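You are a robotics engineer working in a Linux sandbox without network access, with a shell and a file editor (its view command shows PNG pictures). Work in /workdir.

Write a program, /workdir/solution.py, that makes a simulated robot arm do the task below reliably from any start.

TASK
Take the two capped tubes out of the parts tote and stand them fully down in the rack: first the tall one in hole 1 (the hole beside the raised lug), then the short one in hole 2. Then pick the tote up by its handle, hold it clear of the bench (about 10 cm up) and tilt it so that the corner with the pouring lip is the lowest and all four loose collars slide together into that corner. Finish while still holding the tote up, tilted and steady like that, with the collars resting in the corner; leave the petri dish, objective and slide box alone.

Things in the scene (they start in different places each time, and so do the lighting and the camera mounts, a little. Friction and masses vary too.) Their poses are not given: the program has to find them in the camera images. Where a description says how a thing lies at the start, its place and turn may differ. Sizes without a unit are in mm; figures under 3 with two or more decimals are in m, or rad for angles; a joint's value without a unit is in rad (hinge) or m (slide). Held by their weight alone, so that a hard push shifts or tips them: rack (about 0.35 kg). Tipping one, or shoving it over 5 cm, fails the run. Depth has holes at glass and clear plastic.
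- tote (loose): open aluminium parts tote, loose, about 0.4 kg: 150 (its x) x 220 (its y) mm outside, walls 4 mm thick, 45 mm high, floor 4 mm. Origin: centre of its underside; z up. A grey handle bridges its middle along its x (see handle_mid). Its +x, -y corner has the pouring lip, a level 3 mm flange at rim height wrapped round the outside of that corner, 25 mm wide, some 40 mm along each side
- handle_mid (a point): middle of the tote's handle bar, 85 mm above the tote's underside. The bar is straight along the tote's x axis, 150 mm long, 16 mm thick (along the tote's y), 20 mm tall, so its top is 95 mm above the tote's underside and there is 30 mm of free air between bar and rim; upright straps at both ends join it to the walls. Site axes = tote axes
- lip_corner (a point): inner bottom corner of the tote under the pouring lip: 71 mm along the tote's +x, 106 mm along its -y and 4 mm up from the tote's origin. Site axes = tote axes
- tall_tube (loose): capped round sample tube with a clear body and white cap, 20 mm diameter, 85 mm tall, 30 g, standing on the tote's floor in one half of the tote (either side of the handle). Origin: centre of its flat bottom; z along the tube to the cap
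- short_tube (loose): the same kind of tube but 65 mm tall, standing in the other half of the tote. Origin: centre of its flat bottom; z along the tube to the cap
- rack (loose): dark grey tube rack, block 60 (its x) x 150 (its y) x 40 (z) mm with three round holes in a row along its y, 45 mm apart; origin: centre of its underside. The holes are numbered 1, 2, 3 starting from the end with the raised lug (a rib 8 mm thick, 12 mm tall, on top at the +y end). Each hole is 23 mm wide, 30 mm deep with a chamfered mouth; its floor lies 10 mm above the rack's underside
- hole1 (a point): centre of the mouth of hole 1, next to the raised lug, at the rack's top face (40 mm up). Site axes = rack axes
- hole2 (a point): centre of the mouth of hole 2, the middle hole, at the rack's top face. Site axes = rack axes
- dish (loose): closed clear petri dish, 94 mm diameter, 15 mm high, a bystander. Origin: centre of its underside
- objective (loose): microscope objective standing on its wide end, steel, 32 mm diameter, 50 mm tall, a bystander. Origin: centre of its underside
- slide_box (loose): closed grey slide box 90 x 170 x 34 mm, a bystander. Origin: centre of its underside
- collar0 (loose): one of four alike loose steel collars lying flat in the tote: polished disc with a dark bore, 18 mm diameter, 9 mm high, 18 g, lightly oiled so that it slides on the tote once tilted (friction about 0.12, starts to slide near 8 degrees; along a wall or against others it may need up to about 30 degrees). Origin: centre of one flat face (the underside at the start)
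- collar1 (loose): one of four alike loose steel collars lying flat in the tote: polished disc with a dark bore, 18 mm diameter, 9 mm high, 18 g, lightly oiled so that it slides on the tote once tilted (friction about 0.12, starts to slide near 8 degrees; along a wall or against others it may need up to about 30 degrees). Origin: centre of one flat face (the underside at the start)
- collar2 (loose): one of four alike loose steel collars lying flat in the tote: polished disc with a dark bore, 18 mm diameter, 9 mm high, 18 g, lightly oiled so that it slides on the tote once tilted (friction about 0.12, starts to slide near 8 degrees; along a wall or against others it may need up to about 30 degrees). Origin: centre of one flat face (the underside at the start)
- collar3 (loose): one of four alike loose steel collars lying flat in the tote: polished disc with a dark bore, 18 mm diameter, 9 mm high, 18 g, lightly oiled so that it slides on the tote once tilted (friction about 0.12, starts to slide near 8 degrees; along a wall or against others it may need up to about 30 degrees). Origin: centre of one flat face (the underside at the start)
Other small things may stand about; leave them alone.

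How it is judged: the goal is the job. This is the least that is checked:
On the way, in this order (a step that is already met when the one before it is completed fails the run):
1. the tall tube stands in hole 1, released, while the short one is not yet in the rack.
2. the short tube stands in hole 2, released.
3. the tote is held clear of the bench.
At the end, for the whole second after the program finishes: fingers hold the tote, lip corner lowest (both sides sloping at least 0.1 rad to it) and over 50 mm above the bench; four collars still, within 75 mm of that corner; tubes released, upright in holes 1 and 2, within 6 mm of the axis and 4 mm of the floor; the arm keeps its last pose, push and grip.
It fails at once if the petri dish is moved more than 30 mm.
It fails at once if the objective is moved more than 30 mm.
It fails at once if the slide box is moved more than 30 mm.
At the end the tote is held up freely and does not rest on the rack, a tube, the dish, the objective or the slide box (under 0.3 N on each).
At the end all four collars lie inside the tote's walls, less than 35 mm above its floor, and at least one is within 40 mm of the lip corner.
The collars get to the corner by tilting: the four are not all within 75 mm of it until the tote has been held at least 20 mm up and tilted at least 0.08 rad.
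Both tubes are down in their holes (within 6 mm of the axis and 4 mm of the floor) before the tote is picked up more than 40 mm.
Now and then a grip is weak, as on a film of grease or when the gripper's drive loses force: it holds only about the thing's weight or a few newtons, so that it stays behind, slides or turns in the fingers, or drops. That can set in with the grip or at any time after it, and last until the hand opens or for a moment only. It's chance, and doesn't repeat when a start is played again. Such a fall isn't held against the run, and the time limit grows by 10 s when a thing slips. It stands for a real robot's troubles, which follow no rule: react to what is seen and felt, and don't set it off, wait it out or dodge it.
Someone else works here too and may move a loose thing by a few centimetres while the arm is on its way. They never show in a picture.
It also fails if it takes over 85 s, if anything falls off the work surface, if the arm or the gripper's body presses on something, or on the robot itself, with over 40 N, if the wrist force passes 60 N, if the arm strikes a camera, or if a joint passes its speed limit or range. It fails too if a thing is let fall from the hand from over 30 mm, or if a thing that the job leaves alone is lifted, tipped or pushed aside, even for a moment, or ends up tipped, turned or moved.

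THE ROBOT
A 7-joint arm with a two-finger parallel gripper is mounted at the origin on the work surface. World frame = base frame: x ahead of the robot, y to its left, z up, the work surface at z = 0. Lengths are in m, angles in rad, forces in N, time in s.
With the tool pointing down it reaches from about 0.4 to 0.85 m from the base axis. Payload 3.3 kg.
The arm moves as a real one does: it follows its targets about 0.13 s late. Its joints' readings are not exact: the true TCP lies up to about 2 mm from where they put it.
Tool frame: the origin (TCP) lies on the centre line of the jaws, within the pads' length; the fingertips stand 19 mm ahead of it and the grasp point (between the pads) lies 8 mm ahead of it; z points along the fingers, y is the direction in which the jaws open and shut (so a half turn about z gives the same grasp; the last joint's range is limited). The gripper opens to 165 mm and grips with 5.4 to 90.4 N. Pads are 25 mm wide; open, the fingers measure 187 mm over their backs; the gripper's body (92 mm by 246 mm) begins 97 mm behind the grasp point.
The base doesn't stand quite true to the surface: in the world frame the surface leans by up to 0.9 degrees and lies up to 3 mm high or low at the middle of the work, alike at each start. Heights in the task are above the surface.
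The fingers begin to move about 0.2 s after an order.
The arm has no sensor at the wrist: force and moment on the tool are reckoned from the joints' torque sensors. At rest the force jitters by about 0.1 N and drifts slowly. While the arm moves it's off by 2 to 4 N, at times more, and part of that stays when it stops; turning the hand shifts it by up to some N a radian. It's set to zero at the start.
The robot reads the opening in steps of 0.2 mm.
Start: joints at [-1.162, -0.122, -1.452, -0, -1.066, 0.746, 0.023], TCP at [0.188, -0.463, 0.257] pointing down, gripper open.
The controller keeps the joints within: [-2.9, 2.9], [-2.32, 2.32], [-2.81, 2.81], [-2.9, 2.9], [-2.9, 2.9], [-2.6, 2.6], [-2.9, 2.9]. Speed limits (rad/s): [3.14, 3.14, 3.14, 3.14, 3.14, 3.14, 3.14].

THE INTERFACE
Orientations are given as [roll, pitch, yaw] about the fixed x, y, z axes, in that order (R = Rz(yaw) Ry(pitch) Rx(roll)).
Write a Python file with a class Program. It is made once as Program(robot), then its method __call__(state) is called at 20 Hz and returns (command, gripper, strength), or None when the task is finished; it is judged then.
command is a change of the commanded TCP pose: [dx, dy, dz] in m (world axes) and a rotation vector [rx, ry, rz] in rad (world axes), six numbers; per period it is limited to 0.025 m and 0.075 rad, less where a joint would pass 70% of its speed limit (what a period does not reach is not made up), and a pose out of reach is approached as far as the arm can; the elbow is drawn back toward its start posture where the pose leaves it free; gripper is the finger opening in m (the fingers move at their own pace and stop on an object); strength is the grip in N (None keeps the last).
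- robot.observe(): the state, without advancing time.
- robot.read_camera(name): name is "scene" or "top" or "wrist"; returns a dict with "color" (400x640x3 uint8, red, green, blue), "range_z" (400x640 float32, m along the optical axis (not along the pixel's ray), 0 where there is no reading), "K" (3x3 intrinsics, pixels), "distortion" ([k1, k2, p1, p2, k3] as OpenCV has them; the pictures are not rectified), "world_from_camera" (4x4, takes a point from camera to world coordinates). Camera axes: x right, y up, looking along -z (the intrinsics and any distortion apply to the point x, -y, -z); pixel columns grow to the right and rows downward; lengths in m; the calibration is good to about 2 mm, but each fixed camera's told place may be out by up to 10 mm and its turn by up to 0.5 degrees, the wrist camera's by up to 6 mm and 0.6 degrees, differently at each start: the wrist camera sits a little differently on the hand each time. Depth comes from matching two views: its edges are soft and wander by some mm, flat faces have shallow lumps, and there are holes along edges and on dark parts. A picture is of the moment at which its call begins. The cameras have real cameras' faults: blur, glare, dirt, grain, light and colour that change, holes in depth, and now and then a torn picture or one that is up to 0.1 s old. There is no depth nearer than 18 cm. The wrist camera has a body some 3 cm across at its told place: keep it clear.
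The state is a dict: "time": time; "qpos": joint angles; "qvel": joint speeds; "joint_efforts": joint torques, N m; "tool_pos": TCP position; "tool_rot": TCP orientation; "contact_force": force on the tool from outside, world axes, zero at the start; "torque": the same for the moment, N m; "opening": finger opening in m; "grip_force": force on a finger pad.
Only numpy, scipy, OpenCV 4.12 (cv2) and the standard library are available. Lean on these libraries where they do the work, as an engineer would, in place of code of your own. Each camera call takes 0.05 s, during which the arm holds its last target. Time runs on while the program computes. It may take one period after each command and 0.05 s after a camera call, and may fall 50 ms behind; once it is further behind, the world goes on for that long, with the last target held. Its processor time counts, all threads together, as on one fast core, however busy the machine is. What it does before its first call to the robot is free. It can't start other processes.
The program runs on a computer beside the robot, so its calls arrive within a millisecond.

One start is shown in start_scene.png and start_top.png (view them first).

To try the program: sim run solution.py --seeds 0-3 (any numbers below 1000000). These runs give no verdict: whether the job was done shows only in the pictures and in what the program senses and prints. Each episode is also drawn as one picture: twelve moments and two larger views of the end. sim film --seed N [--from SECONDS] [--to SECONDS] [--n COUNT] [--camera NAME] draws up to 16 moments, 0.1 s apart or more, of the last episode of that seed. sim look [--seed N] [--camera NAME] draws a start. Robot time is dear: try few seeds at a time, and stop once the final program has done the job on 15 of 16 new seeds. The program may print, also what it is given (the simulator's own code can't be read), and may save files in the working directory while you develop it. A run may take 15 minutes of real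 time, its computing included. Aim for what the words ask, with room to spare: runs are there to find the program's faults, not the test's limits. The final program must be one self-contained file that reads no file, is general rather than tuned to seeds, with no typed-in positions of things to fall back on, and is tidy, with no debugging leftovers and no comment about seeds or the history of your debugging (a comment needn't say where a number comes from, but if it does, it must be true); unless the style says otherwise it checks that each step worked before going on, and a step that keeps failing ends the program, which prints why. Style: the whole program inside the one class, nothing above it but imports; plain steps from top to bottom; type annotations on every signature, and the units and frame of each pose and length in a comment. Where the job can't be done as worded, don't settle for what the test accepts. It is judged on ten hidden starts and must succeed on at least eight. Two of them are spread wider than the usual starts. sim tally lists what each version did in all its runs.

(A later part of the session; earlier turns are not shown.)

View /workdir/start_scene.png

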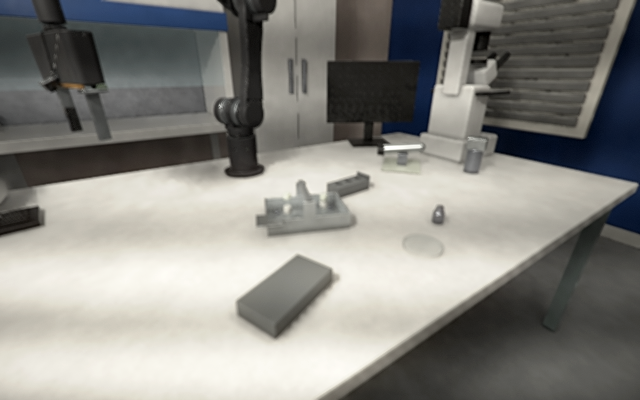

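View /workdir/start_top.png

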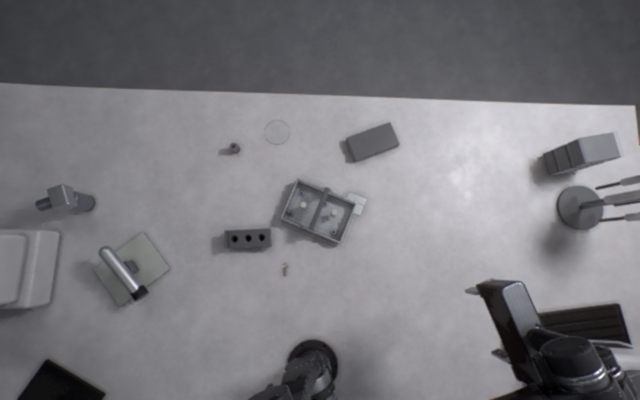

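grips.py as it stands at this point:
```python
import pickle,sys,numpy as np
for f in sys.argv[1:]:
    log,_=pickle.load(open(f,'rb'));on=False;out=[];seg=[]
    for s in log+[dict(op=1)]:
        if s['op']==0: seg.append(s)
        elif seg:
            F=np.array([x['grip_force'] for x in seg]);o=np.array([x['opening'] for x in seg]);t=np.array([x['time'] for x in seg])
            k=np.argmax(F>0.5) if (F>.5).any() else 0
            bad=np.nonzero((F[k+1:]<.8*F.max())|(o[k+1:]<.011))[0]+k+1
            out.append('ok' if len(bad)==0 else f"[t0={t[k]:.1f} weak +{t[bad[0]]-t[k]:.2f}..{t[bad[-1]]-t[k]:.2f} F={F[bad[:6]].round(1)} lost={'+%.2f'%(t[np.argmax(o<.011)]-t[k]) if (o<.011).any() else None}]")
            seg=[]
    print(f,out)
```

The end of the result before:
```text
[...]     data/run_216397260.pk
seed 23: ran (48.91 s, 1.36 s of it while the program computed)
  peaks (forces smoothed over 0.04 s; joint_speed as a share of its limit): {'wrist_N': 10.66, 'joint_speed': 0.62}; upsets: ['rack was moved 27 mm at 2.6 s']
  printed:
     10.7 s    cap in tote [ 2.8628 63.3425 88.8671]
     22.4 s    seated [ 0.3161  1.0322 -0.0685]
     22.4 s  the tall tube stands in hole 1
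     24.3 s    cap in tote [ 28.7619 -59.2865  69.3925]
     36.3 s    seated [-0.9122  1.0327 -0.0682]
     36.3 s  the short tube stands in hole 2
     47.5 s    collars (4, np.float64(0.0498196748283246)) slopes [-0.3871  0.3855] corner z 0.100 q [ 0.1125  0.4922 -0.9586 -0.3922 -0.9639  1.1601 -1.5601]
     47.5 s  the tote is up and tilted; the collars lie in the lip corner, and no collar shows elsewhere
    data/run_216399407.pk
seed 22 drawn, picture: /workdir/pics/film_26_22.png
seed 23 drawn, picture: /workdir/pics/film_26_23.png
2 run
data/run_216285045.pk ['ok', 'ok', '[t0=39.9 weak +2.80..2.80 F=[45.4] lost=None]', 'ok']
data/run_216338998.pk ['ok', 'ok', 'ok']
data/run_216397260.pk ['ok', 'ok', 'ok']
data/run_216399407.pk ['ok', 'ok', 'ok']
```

```bash
cd /workdir; sim run solution.py --seeds 100-107 | tee f1.txt
```

```text
seed 100: ran (59.68 s, 1.77 s of it while the program computed)
  peaks (forces smoothed over 0.04 s; joint_speed as a share of its limit): {'wrist_N': 9.72, 'joint_speed': 0.48}
  printed:
     22.6 s  the tall tube stands in hole 1
     36.9 s  the short tube stands in hole 2
     44.6 s  the tote slipped; putting it down to grip it again
     58.3 s  the tote is up and tilted; the lip corner is out of sight, and no collar shows elsewhere
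seed 101: ran (49.72 s, 1.22 s of it while the program computed)
  peaks (forces smoothed over 0.04 s; joint_speed as a share of its limit): {'wrist_N': 9.11, 'joint_speed': 0.48}
  printed:
     23.6 s  the tall tube stands in hole 1
     37.8 s  the short tube stands in hole 2
     48.4 s  the tote is up and tilted; the collars lie in the lip corner, and no collar shows elsewhere
seed 102: ran (55.8 s, 1.15 s of it while the program computed)
  peaks (forces smoothed over 0.04 s; joint_speed as a share of its limit): {'wrist_N': 6.96, 'joint_speed': 0.48}; upsets: ['rack was moved 26 mm at 3.6 s']
  printed:
     16.4 s  the grip on the tall tube failed
     29.1 s  the tall tube stands in hole 1
     44.0 s  the short tube stands in hole 2
     54.5 s  the tote is up and tilted; the collars lie in the lip corner, and no collar shows elsewhere
seed 103: ran (46.78 s, 1.27 s of it while the program computed)
  peaks (forces smoothed over 0.04 s; joint_speed as a share of its limit): {'wrist_N': 9.93, 'joint_speed': 0.51}; upsets: ['rack was moved 18 mm at 2.4 s']
  printed:
     21.7 s  the tall tube stands in hole 1
     35.1 s  the short tube stands in hole 2
     45.4 s  the tote is up and tilted; the collars lie in the lip corner, and no collar shows elsewhere
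seed 104: ran (47.5 s, 1.2 s of it while the program computed)
  peaks (forces smoothed over 0.04 s; joint_speed as a share of its limit): {'wrist_N': 9.44, 'joint_speed': 0.49}
  printed:
     21.5 s  the tall tube stands in hole 1
     35.5 s  the short tube stands in hole 2
     46.1 s  the tote is up and tilted; the collars lie in the lip corner, and no collar shows elsewhere
seed 105: ran (45.02 s, 1.32 s of it while the program computed)
  peaks (forces smoothed over 0.04 s; joint_speed as a share of its limit): {'wrist_N': 9.78, 'joint_speed': 0.52}; upsets: ['rack was moved 29 mm at 2.6 s']
  printed:
     20.6 s  the tall tube stands in hole 1
     33.8 s  the short tube stands in hole 2
     43.7 s  the tote is up and tilted; the collars lie in the lip corner, and no collar shows elsewhere
seed 106: ran (49.88 s, 1.27 s of it while the program computed)
  peaks (forces smoothed over 0.04 s; joint_speed as a share of its limit): {'wrist_N': 10.82, 'joint_speed': 0.51}
  printed:
     23.1 s  the tall tube stands in hole 1
     37.8 s  the short tube stands in hole 2
     48.5 s  the tote is up and tilted; the collars lie in the lip corner, and no collar shows elsewhere
seed 107: ran (47.18 s, 1.18 s of it while the program computed)
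  peaks (forces smoothed over 0.04 s; joint_speed as a share of its limit): {'wrist_N': 7.99, 'joint_speed': 0.49}
  printed:
     21.7 s  the tall tube stands in hole 1
     35.3 s  the short tube stands in hole 2
     45.8 s  the tote is up and tilted; the collars lie in the lip corner, and no collar shows elsewhere
seed 100 drawn, picture: /workdir/pics/film_34_100.png
seed 101 drawn, picture: /workdir/pics/film_34_101.png
seed 102 drawn, picture: /workdir/pics/film_34_102.png
seed 103 drawn, picture: /workdir/pics/film_34_103.png
seed 104 drawn, picture: /workdir/pics/film_34_104.png
seed 105 drawn, picture: /workdir/pics/film_34_105.png
seed 106 drawn, picture: /workdir/pics/film_34_106.png
seed 107 drawn, picture: /workdir/pics/film_34_107.png
8 run
```

```bash
cd /workdir; sim run solution.py --seeds 108-115 | tee f2.txt; python3 - <<'E'
import cv2,numpy as np,glob
for n,r in (('m.png',range(100,108)),('m2.png',range(108,116))):
    im=[]
    for s in r:
        a=cv2.imread(glob.glob(f'pics/film_*_{s}.png')[0])[675:]
        a=cv2.resize(cv2.normalize(a,None,0,255,cv2.NORM_MINMAX),None,fx=.8,fy=.8);cv2.putText(a,str(s),(5,50),0,1,(0,255,255),2);im.append(a)
    cv2.imwrite(n,np.vstack([np.hstack(im[i:i+2]) for i in range(0,8,2)]))
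E
```

View /workdir/m.png

View /workdir/m2.png

```text
seed 108: ran (49.25 s, 1.3 s of it while the program computed)
  peaks (forces smoothed over 0.04 s; joint_speed as a share of its limit): {'wrist_N': 7.94, 'joint_speed': 0.48}; upsets: ['rack was moved 27 mm at 3.2 s']
  printed:
     23.8 s  the tall tube stands in hole 1
     37.9 s  the short tube stands in hole 2
     47.9 s  the tote is up and tilted; the collars lie in the lip corner, and no collar shows elsewhere
seed 109: ran (48.85 s, 1.2 s of it while the program computed)
  peaks (forces smoothed over 0.04 s; joint_speed as a share of its limit): {'wrist_N': 7.09, 'joint_speed': 0.48}
  printed:
     22.5 s  the tall tube stands in hole 1
     36.7 s  the short tube stands in hole 2
     47.5 s  the tote is up and tilted; the collars lie in the lip corner, and no collar shows elsewhere
seed 110: ran (49.04 s, 1.19 s of it while the program computed)
  peaks (forces smoothed over 0.04 s; joint_speed as a share of its limit): {'wrist_N': 7.35, 'joint_speed': 0.48}
  printed:
     22.4 s  the tall tube stands in hole 1
     37.1 s  the short tube stands in hole 2
     47.7 s  the tote is up and tilted; the lip corner is out of sight, and no collar shows elsewhere
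seed 111: ran (53.79 s, 1.24 s of it while the program computed)
  peaks (forces smoothed over 0.04 s; joint_speed as a share of its limit): {'wrist_N': 12.23, 'joint_speed': 0.5}
  printed:
     14.4 s  the grip on the tall tube failed
     26.9 s  the tall tube stands in hole 1
     41.5 s  the short tube stands in hole 2
     52.4 s  the tote is up and tilted; the collars lie in the lip corner, and no collar shows elsewhere
seed 112: ran (50.53 s, 1.18 s of it while the program computed)
  peaks (forces smoothed over 0.04 s; joint_speed as a share of its limit): {'wrist_N': 6.82, 'joint_speed': 0.48}
  printed:
     14.1 s  the grip on the tall tube failed
     25.5 s  the tall tube stands in hole 1
     38.7 s  the short tube stands in hole 2
     49.1 s  the tote is up and tilted; the lip corner is out of sight, and no collar shows elsewhere
seed 113: ran (48.32 s, 1.22 s of it while the program computed)
  peaks (forces smoothed over 0.04 s; joint_speed as a share of its limit): {'wrist_N': 11.84, 'joint_speed': 0.58}
  printed:
     22.2 s  the tall tube stands in hole 1
     36.8 s  the short tube stands in hole 2
     47.0 s  the tote is up and tilted; the collars lie in the lip corner, and no collar shows elsewhere
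seed 114: ran (53.93 s, 1.27 s of it while the program computed)
  peaks (forces smoothed over 0.04 s; joint_speed as a share of its limit): {'wrist_N': 10.8, 'joint_speed': 0.49}
  printed:
     14.9 s  the grip on the tall tube failed
     27.2 s  the tall tube stands in hole 1
     41.6 s  the short tube stands in hole 2
     52.6 s  the tote is up and tilted; the collars lie in the lip corner, and no collar shows elsewhere
seed 115: ran (48.01 s, 1.26 s of it while the program computed)
  peaks (forces smoothed over 0.04 s; joint_speed as a share of its limit): {'wrist_N': 9.57, 'joint_speed': 0.48}
  printed:
     21.6 s  the tall tube stands in hole 1
     35.8 s  the short tube stands in hole 2
     46.6 s  the tote is up and tilted; the collars lie in the lip corner, and no collar shows elsewhere
seed 108 drawn, picture: /workdir/pics/film_42_108.png
seed 109 drawn, picture: /workdir/pics/film_42_109.png
seed 110 drawn, picture: /workdir/pics/film_42_110.png
seed 111 drawn, picture: /workdir/pics/film_42_111.png
seed 112 drawn, picture: /workdir/pics/film_42_112.png
seed 113 drawn, picture: /workdir/pics/film_42_113.png
seed 114 drawn, picture: /workdir/pics/film_42_114.png
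seed 115 drawn, picture: /workdir/pics/film_42_115.png
8 run
```

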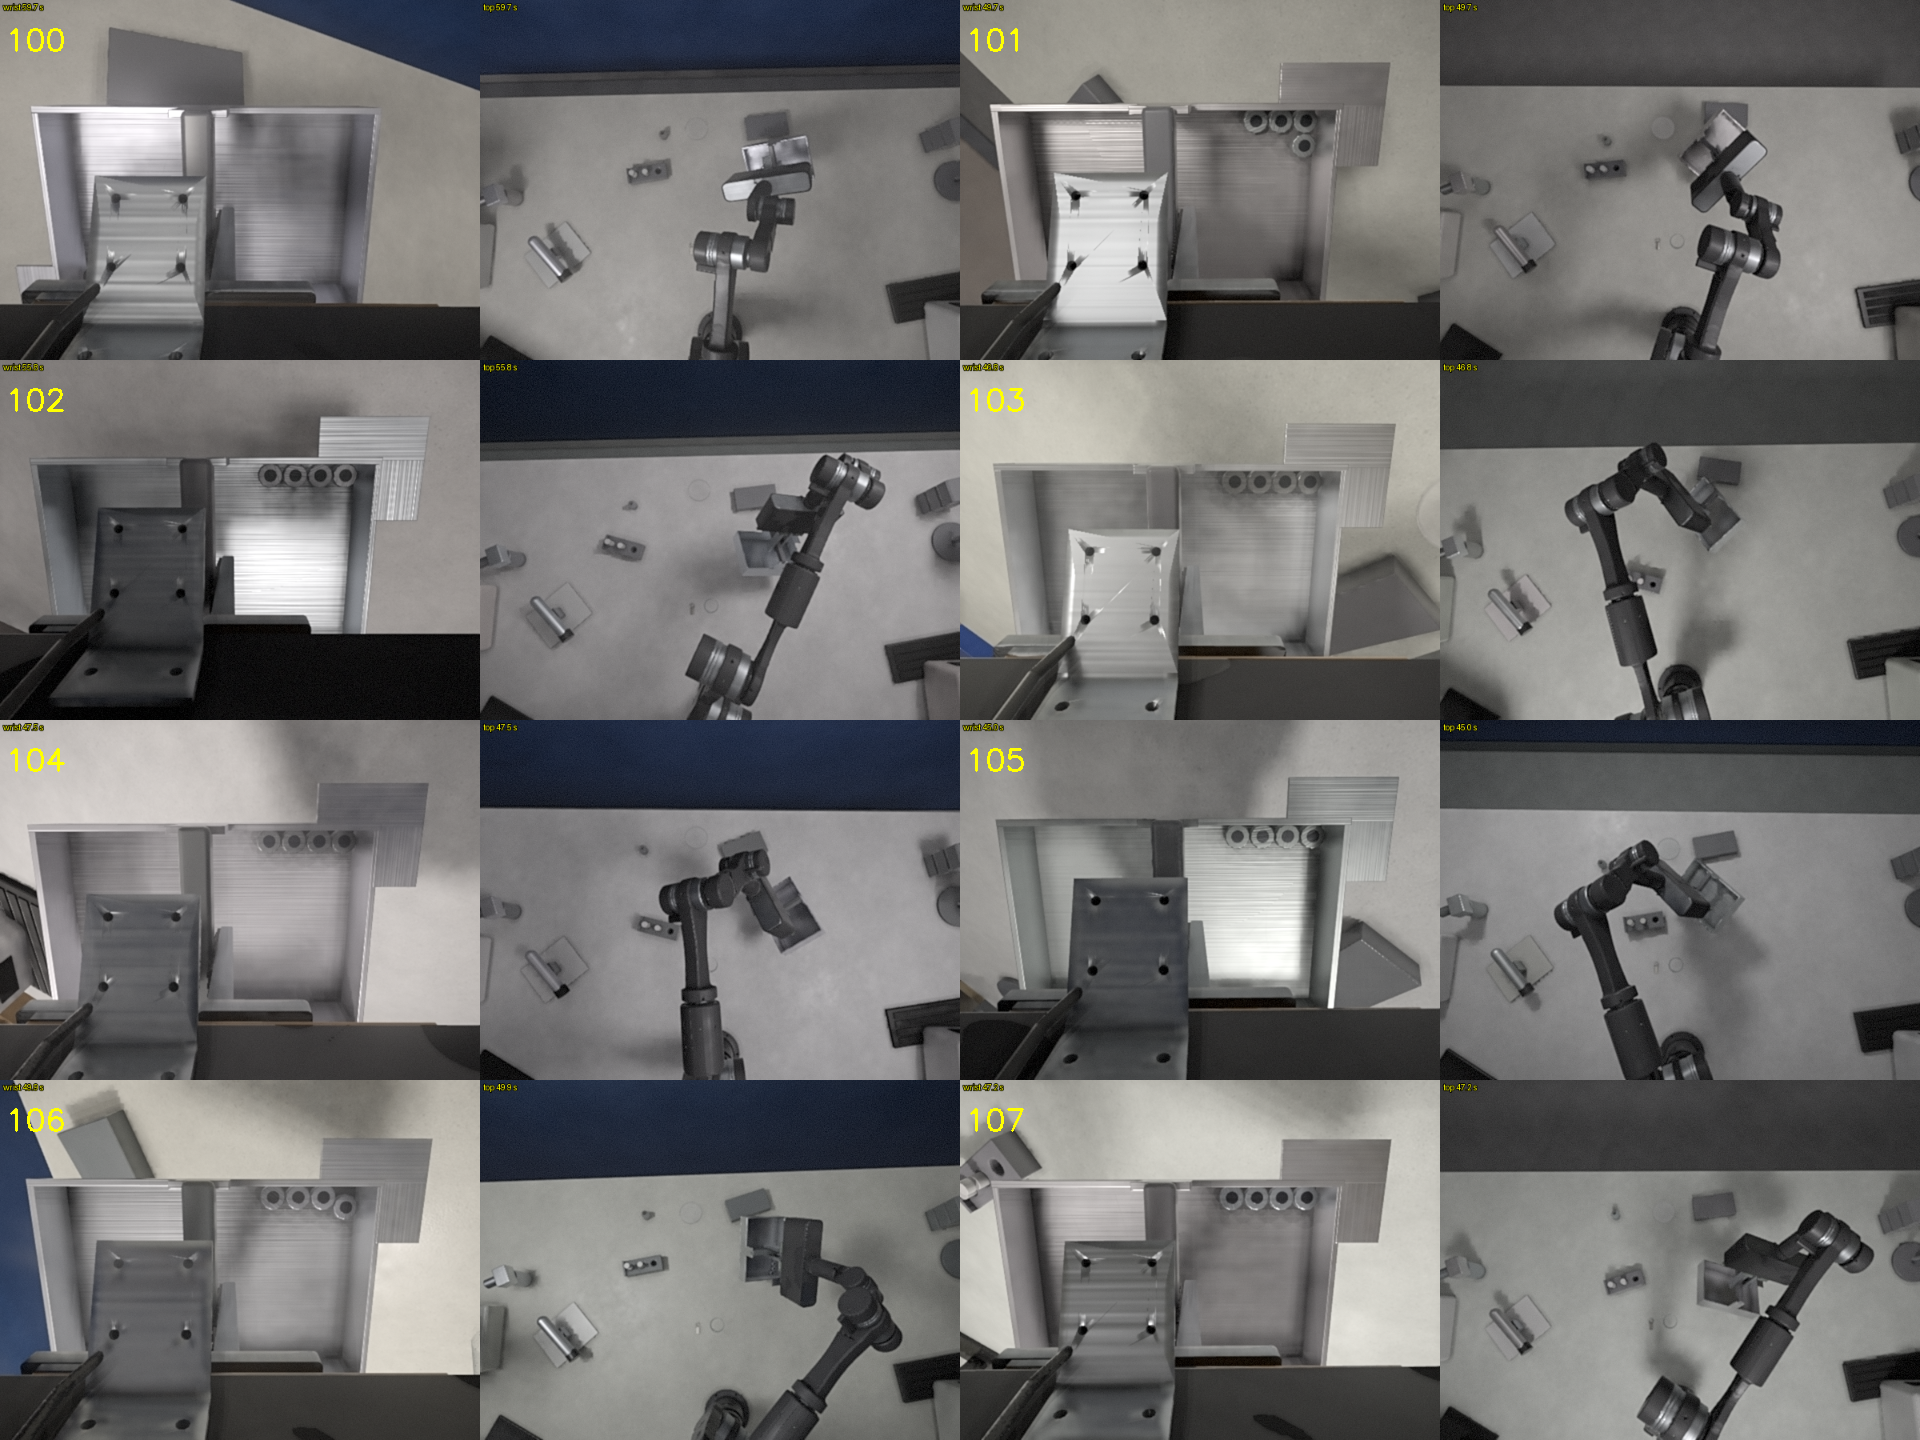

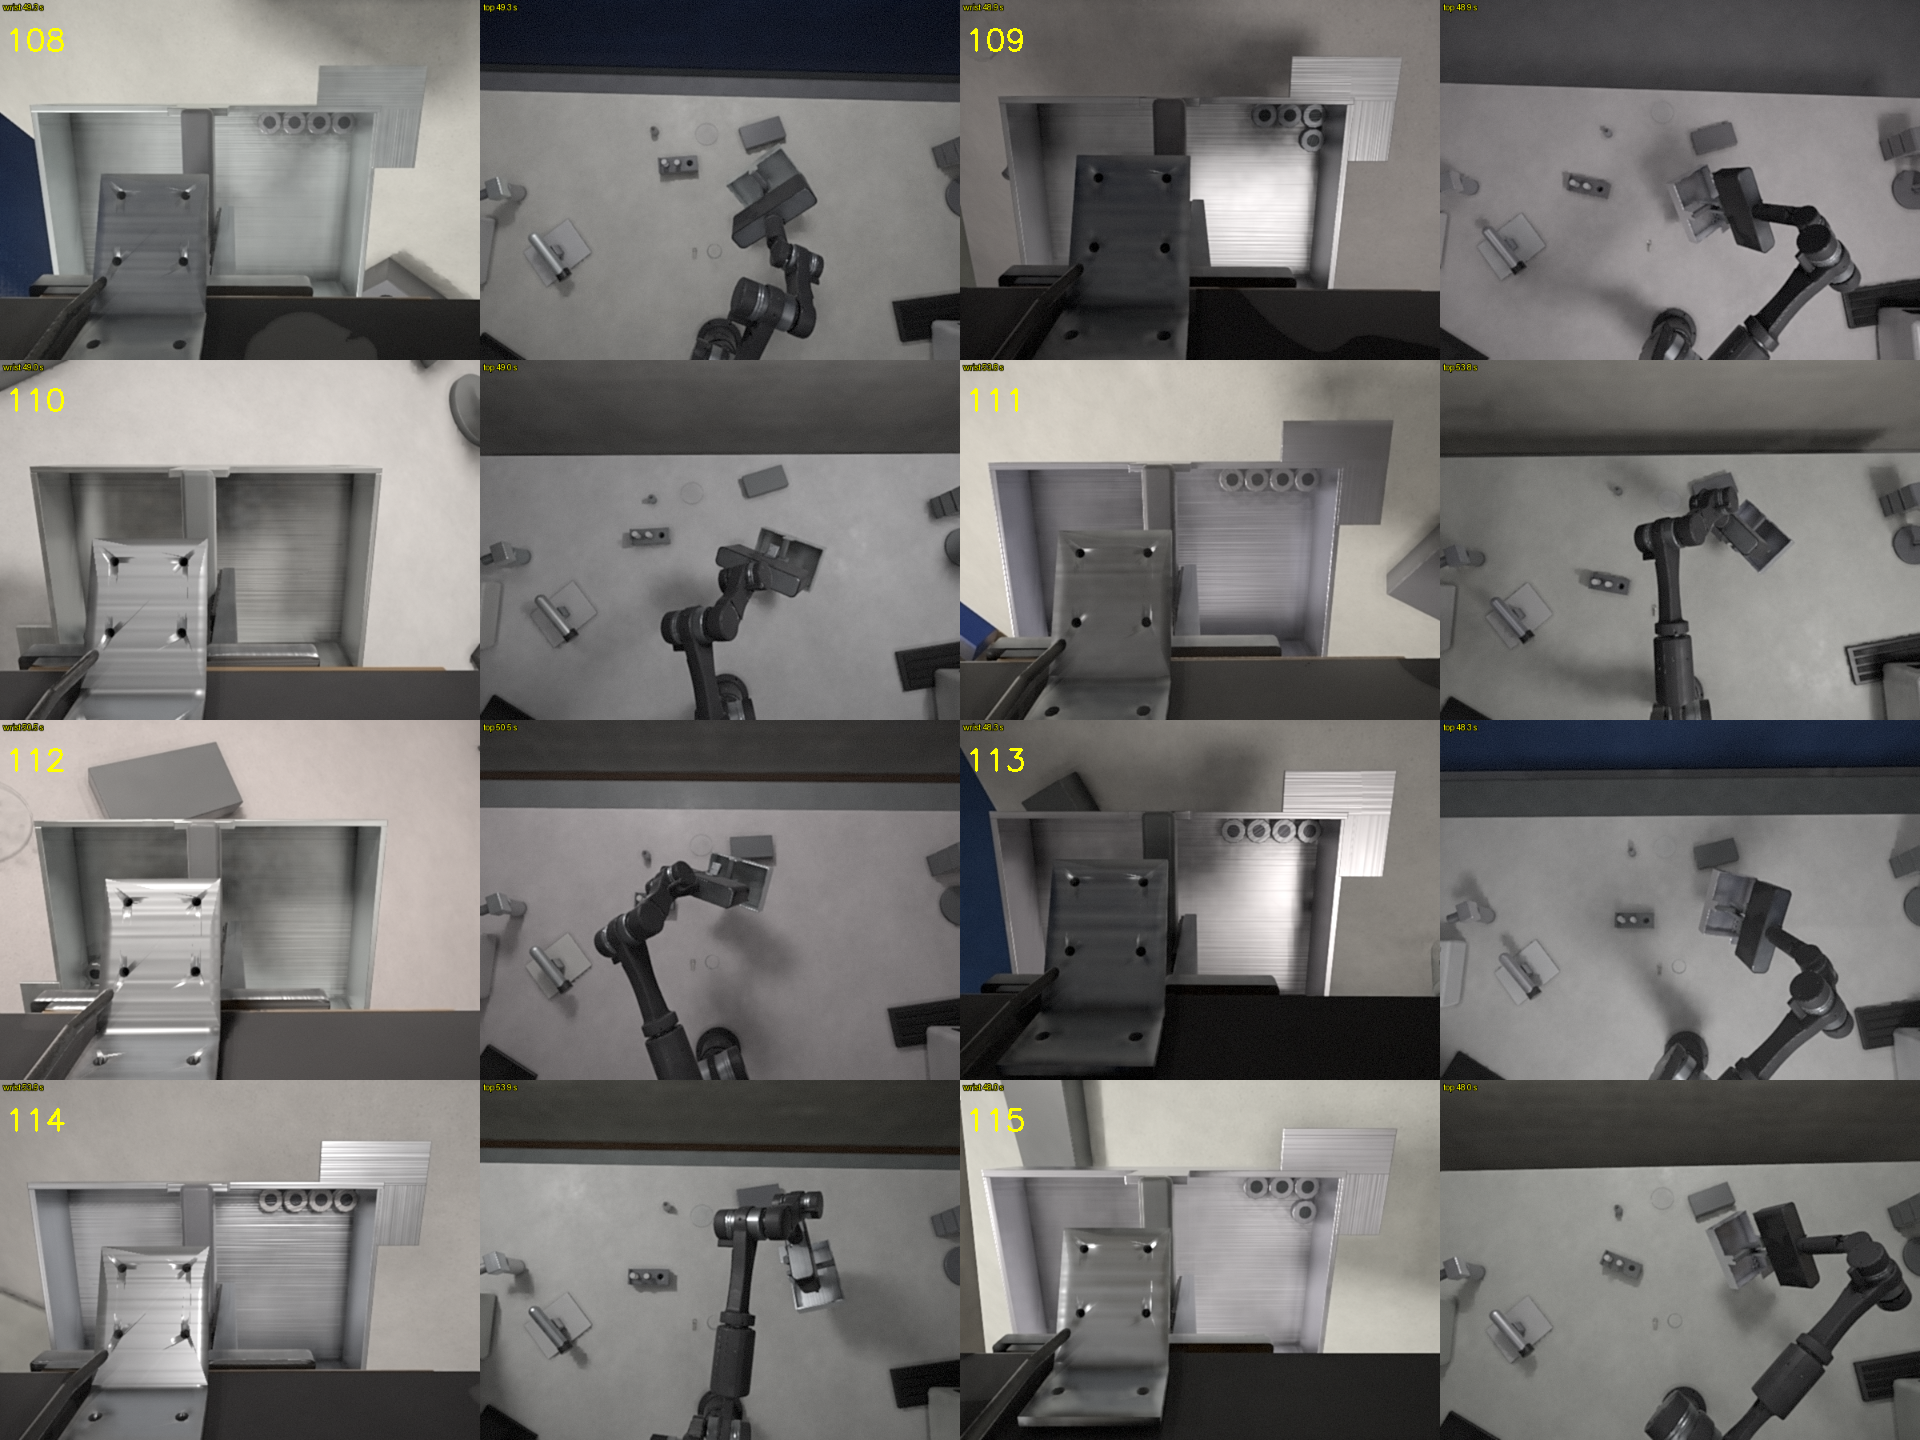

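```bash
cd /workdir; cp dev.py short.py; cat >> short.py <<'E'
Rec=Program
class Program(Rec):
    def job(s):
        s.survey(); yield from s.calibrate()
        cap=yield from s.cap_in_tote(0)
        print((yield from s.pick_tube(0,cap)))
E
sim run short.py --seeds 111-112 | tee o3.txt; python3 grips.py $(grep -o 'data/run_[0-9]*.pk' o3.txt); sim film --seed 100 --from 42.5 --to 49 --n 12; sim film --seed 114 --from 13 --to 16 --n 12 --camera wrist
```

```text
seed 111: ran (16.16 s, 0.61 s of it while the program computed)
  peaks (forces smoothed over 0.04 s; joint_speed as a share of its limit): {'wrist_N': 3.89, 'joint_speed': 0.5}
  printed:
    (array([ 0.5263, -0.2639,  0.0918], dtype=float32), (np.float64(-0.0005054256595707142), np.float64(0.07919858726360375)))
    data/run_216731639.pk
seed 112: ran (19.02 s, 0.62 s of it while the program computed)
  peaks (forces smoothed over 0.04 s; joint_speed as a share of its limit): {'wrist_N': 11.39, 'joint_speed': 0.48}
  printed:
     17.0 s  the grip on the tall tube failed
    (array([0.582 , 0.0295, 0.0897], dtype=float32), None)
    data/run_216738093.pk
seed 111 drawn, picture: /workdir/pics/film_44_111.png
seed 112 drawn, picture: /workdir/pics/film_44_112.png
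2 run
data/run_216731639.pk ['ok']
data/run_216738093.pk ['[t0=13.4 weak +1.20..1.25 F=[4.7 2.4] lost=None]']
picture: /workdir/pics/part_1_100.png
picture: /workdir/pics/part_2_114.png
```

View /workdir/pics/part_1_100.png

```bash
cd /workdir; sim tally; grep -n "DBG\|seed" solution.py; sed -n 420,900p solution.py | grep -n "lambda"; python3 - <<'E'
import ast
t=ast.parse(open('solution.py').read())
print([type(n).__name__ for n in t.body],[f.name for f in ast.walk(t) if isinstance(f,ast.FunctionDef) and (f.returns is None or any(a.annotation is None and a.arg!='self' for a in f.args.args))])
E
```

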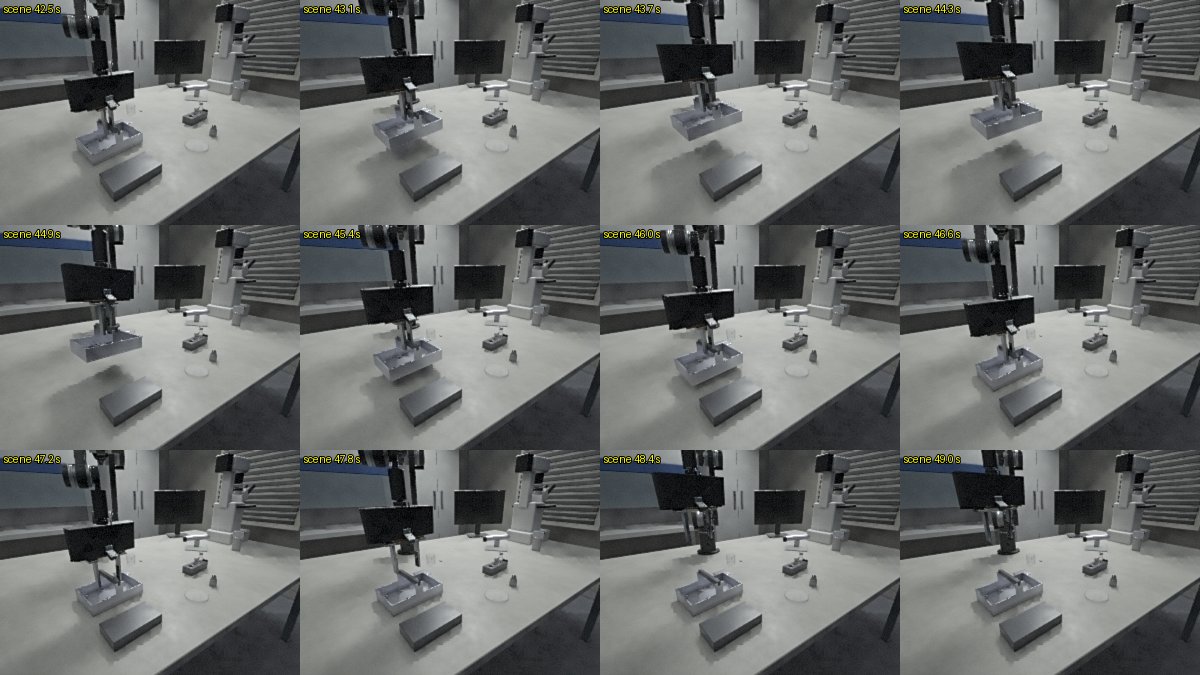

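```text
versions 1-1: 1 runs
version 2, dev.py: 2 runs, on seeds 0-1; peak wrist force 4 N, highest fall 0 mm, largest shift of a thing to be left alone 0 mm
version 3, dev.py: 10 runs, on seeds 0-9; peak wrist force 16 N, highest fall 3 mm, largest shift of a thing to be left alone 0 mm
version 4, drop.py: 3 runs, on seeds 1-3; peak wrist force 4 N, highest fall 82 mm, largest shift of a thing to be left alone 0 mm
version 5, drop.py: 1 runs, on seeds 3; peak wrist force 18 N, highest fall 81 mm, largest shift of a thing to be left alone 0 mm
version 6, drop.py: 1 runs, on seeds 1; peak wrist force 40 N, highest fall 34 mm, largest shift of a thing to be left alone 0 mm
version 7, drop.py: 1 runs, on seeds 7; peak wrist force 23 N, highest fall 53 mm, largest shift of a thing to be left alone 0 mm
version 8, drop.py: 1 runs, on seeds 1; peak wrist force 15 N, highest fall 48 mm, largest shift of a thing to be left alone 0 mm
version 9, drop.py: 1 runs, on seeds 6; peak wrist force 15 N, highest fall 86 mm, largest shift of a thing to be left alone 0 mm
version 10, drop.py: 1 runs, on seeds 8; peak wrist force 6 N, highest fall 41 mm, largest shift of a thing to be left alone 0 mm
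version 11, dev.py: 4 runs, on seeds 8,22-23,28; peak wrist force 12 N, highest fall 3 mm, largest shift of a thing to be left alone 0 mm
version 12, solution.py as it stands: 16 runs, on seeds 100-115; peak wrist force 12 N, highest fall 3 mm, largest shift of a thing to be left alone 0 mm
version 13, short.py: 2 runs, on seeds 111-112; peak wrist force 11 N, highest fall 0 mm, largest shift of a thing to be left alone 0 mm
['ImportFrom', 'Import', 'Import', 'ImportFrom', 'ImportFrom', 'ClassDef'] []
```

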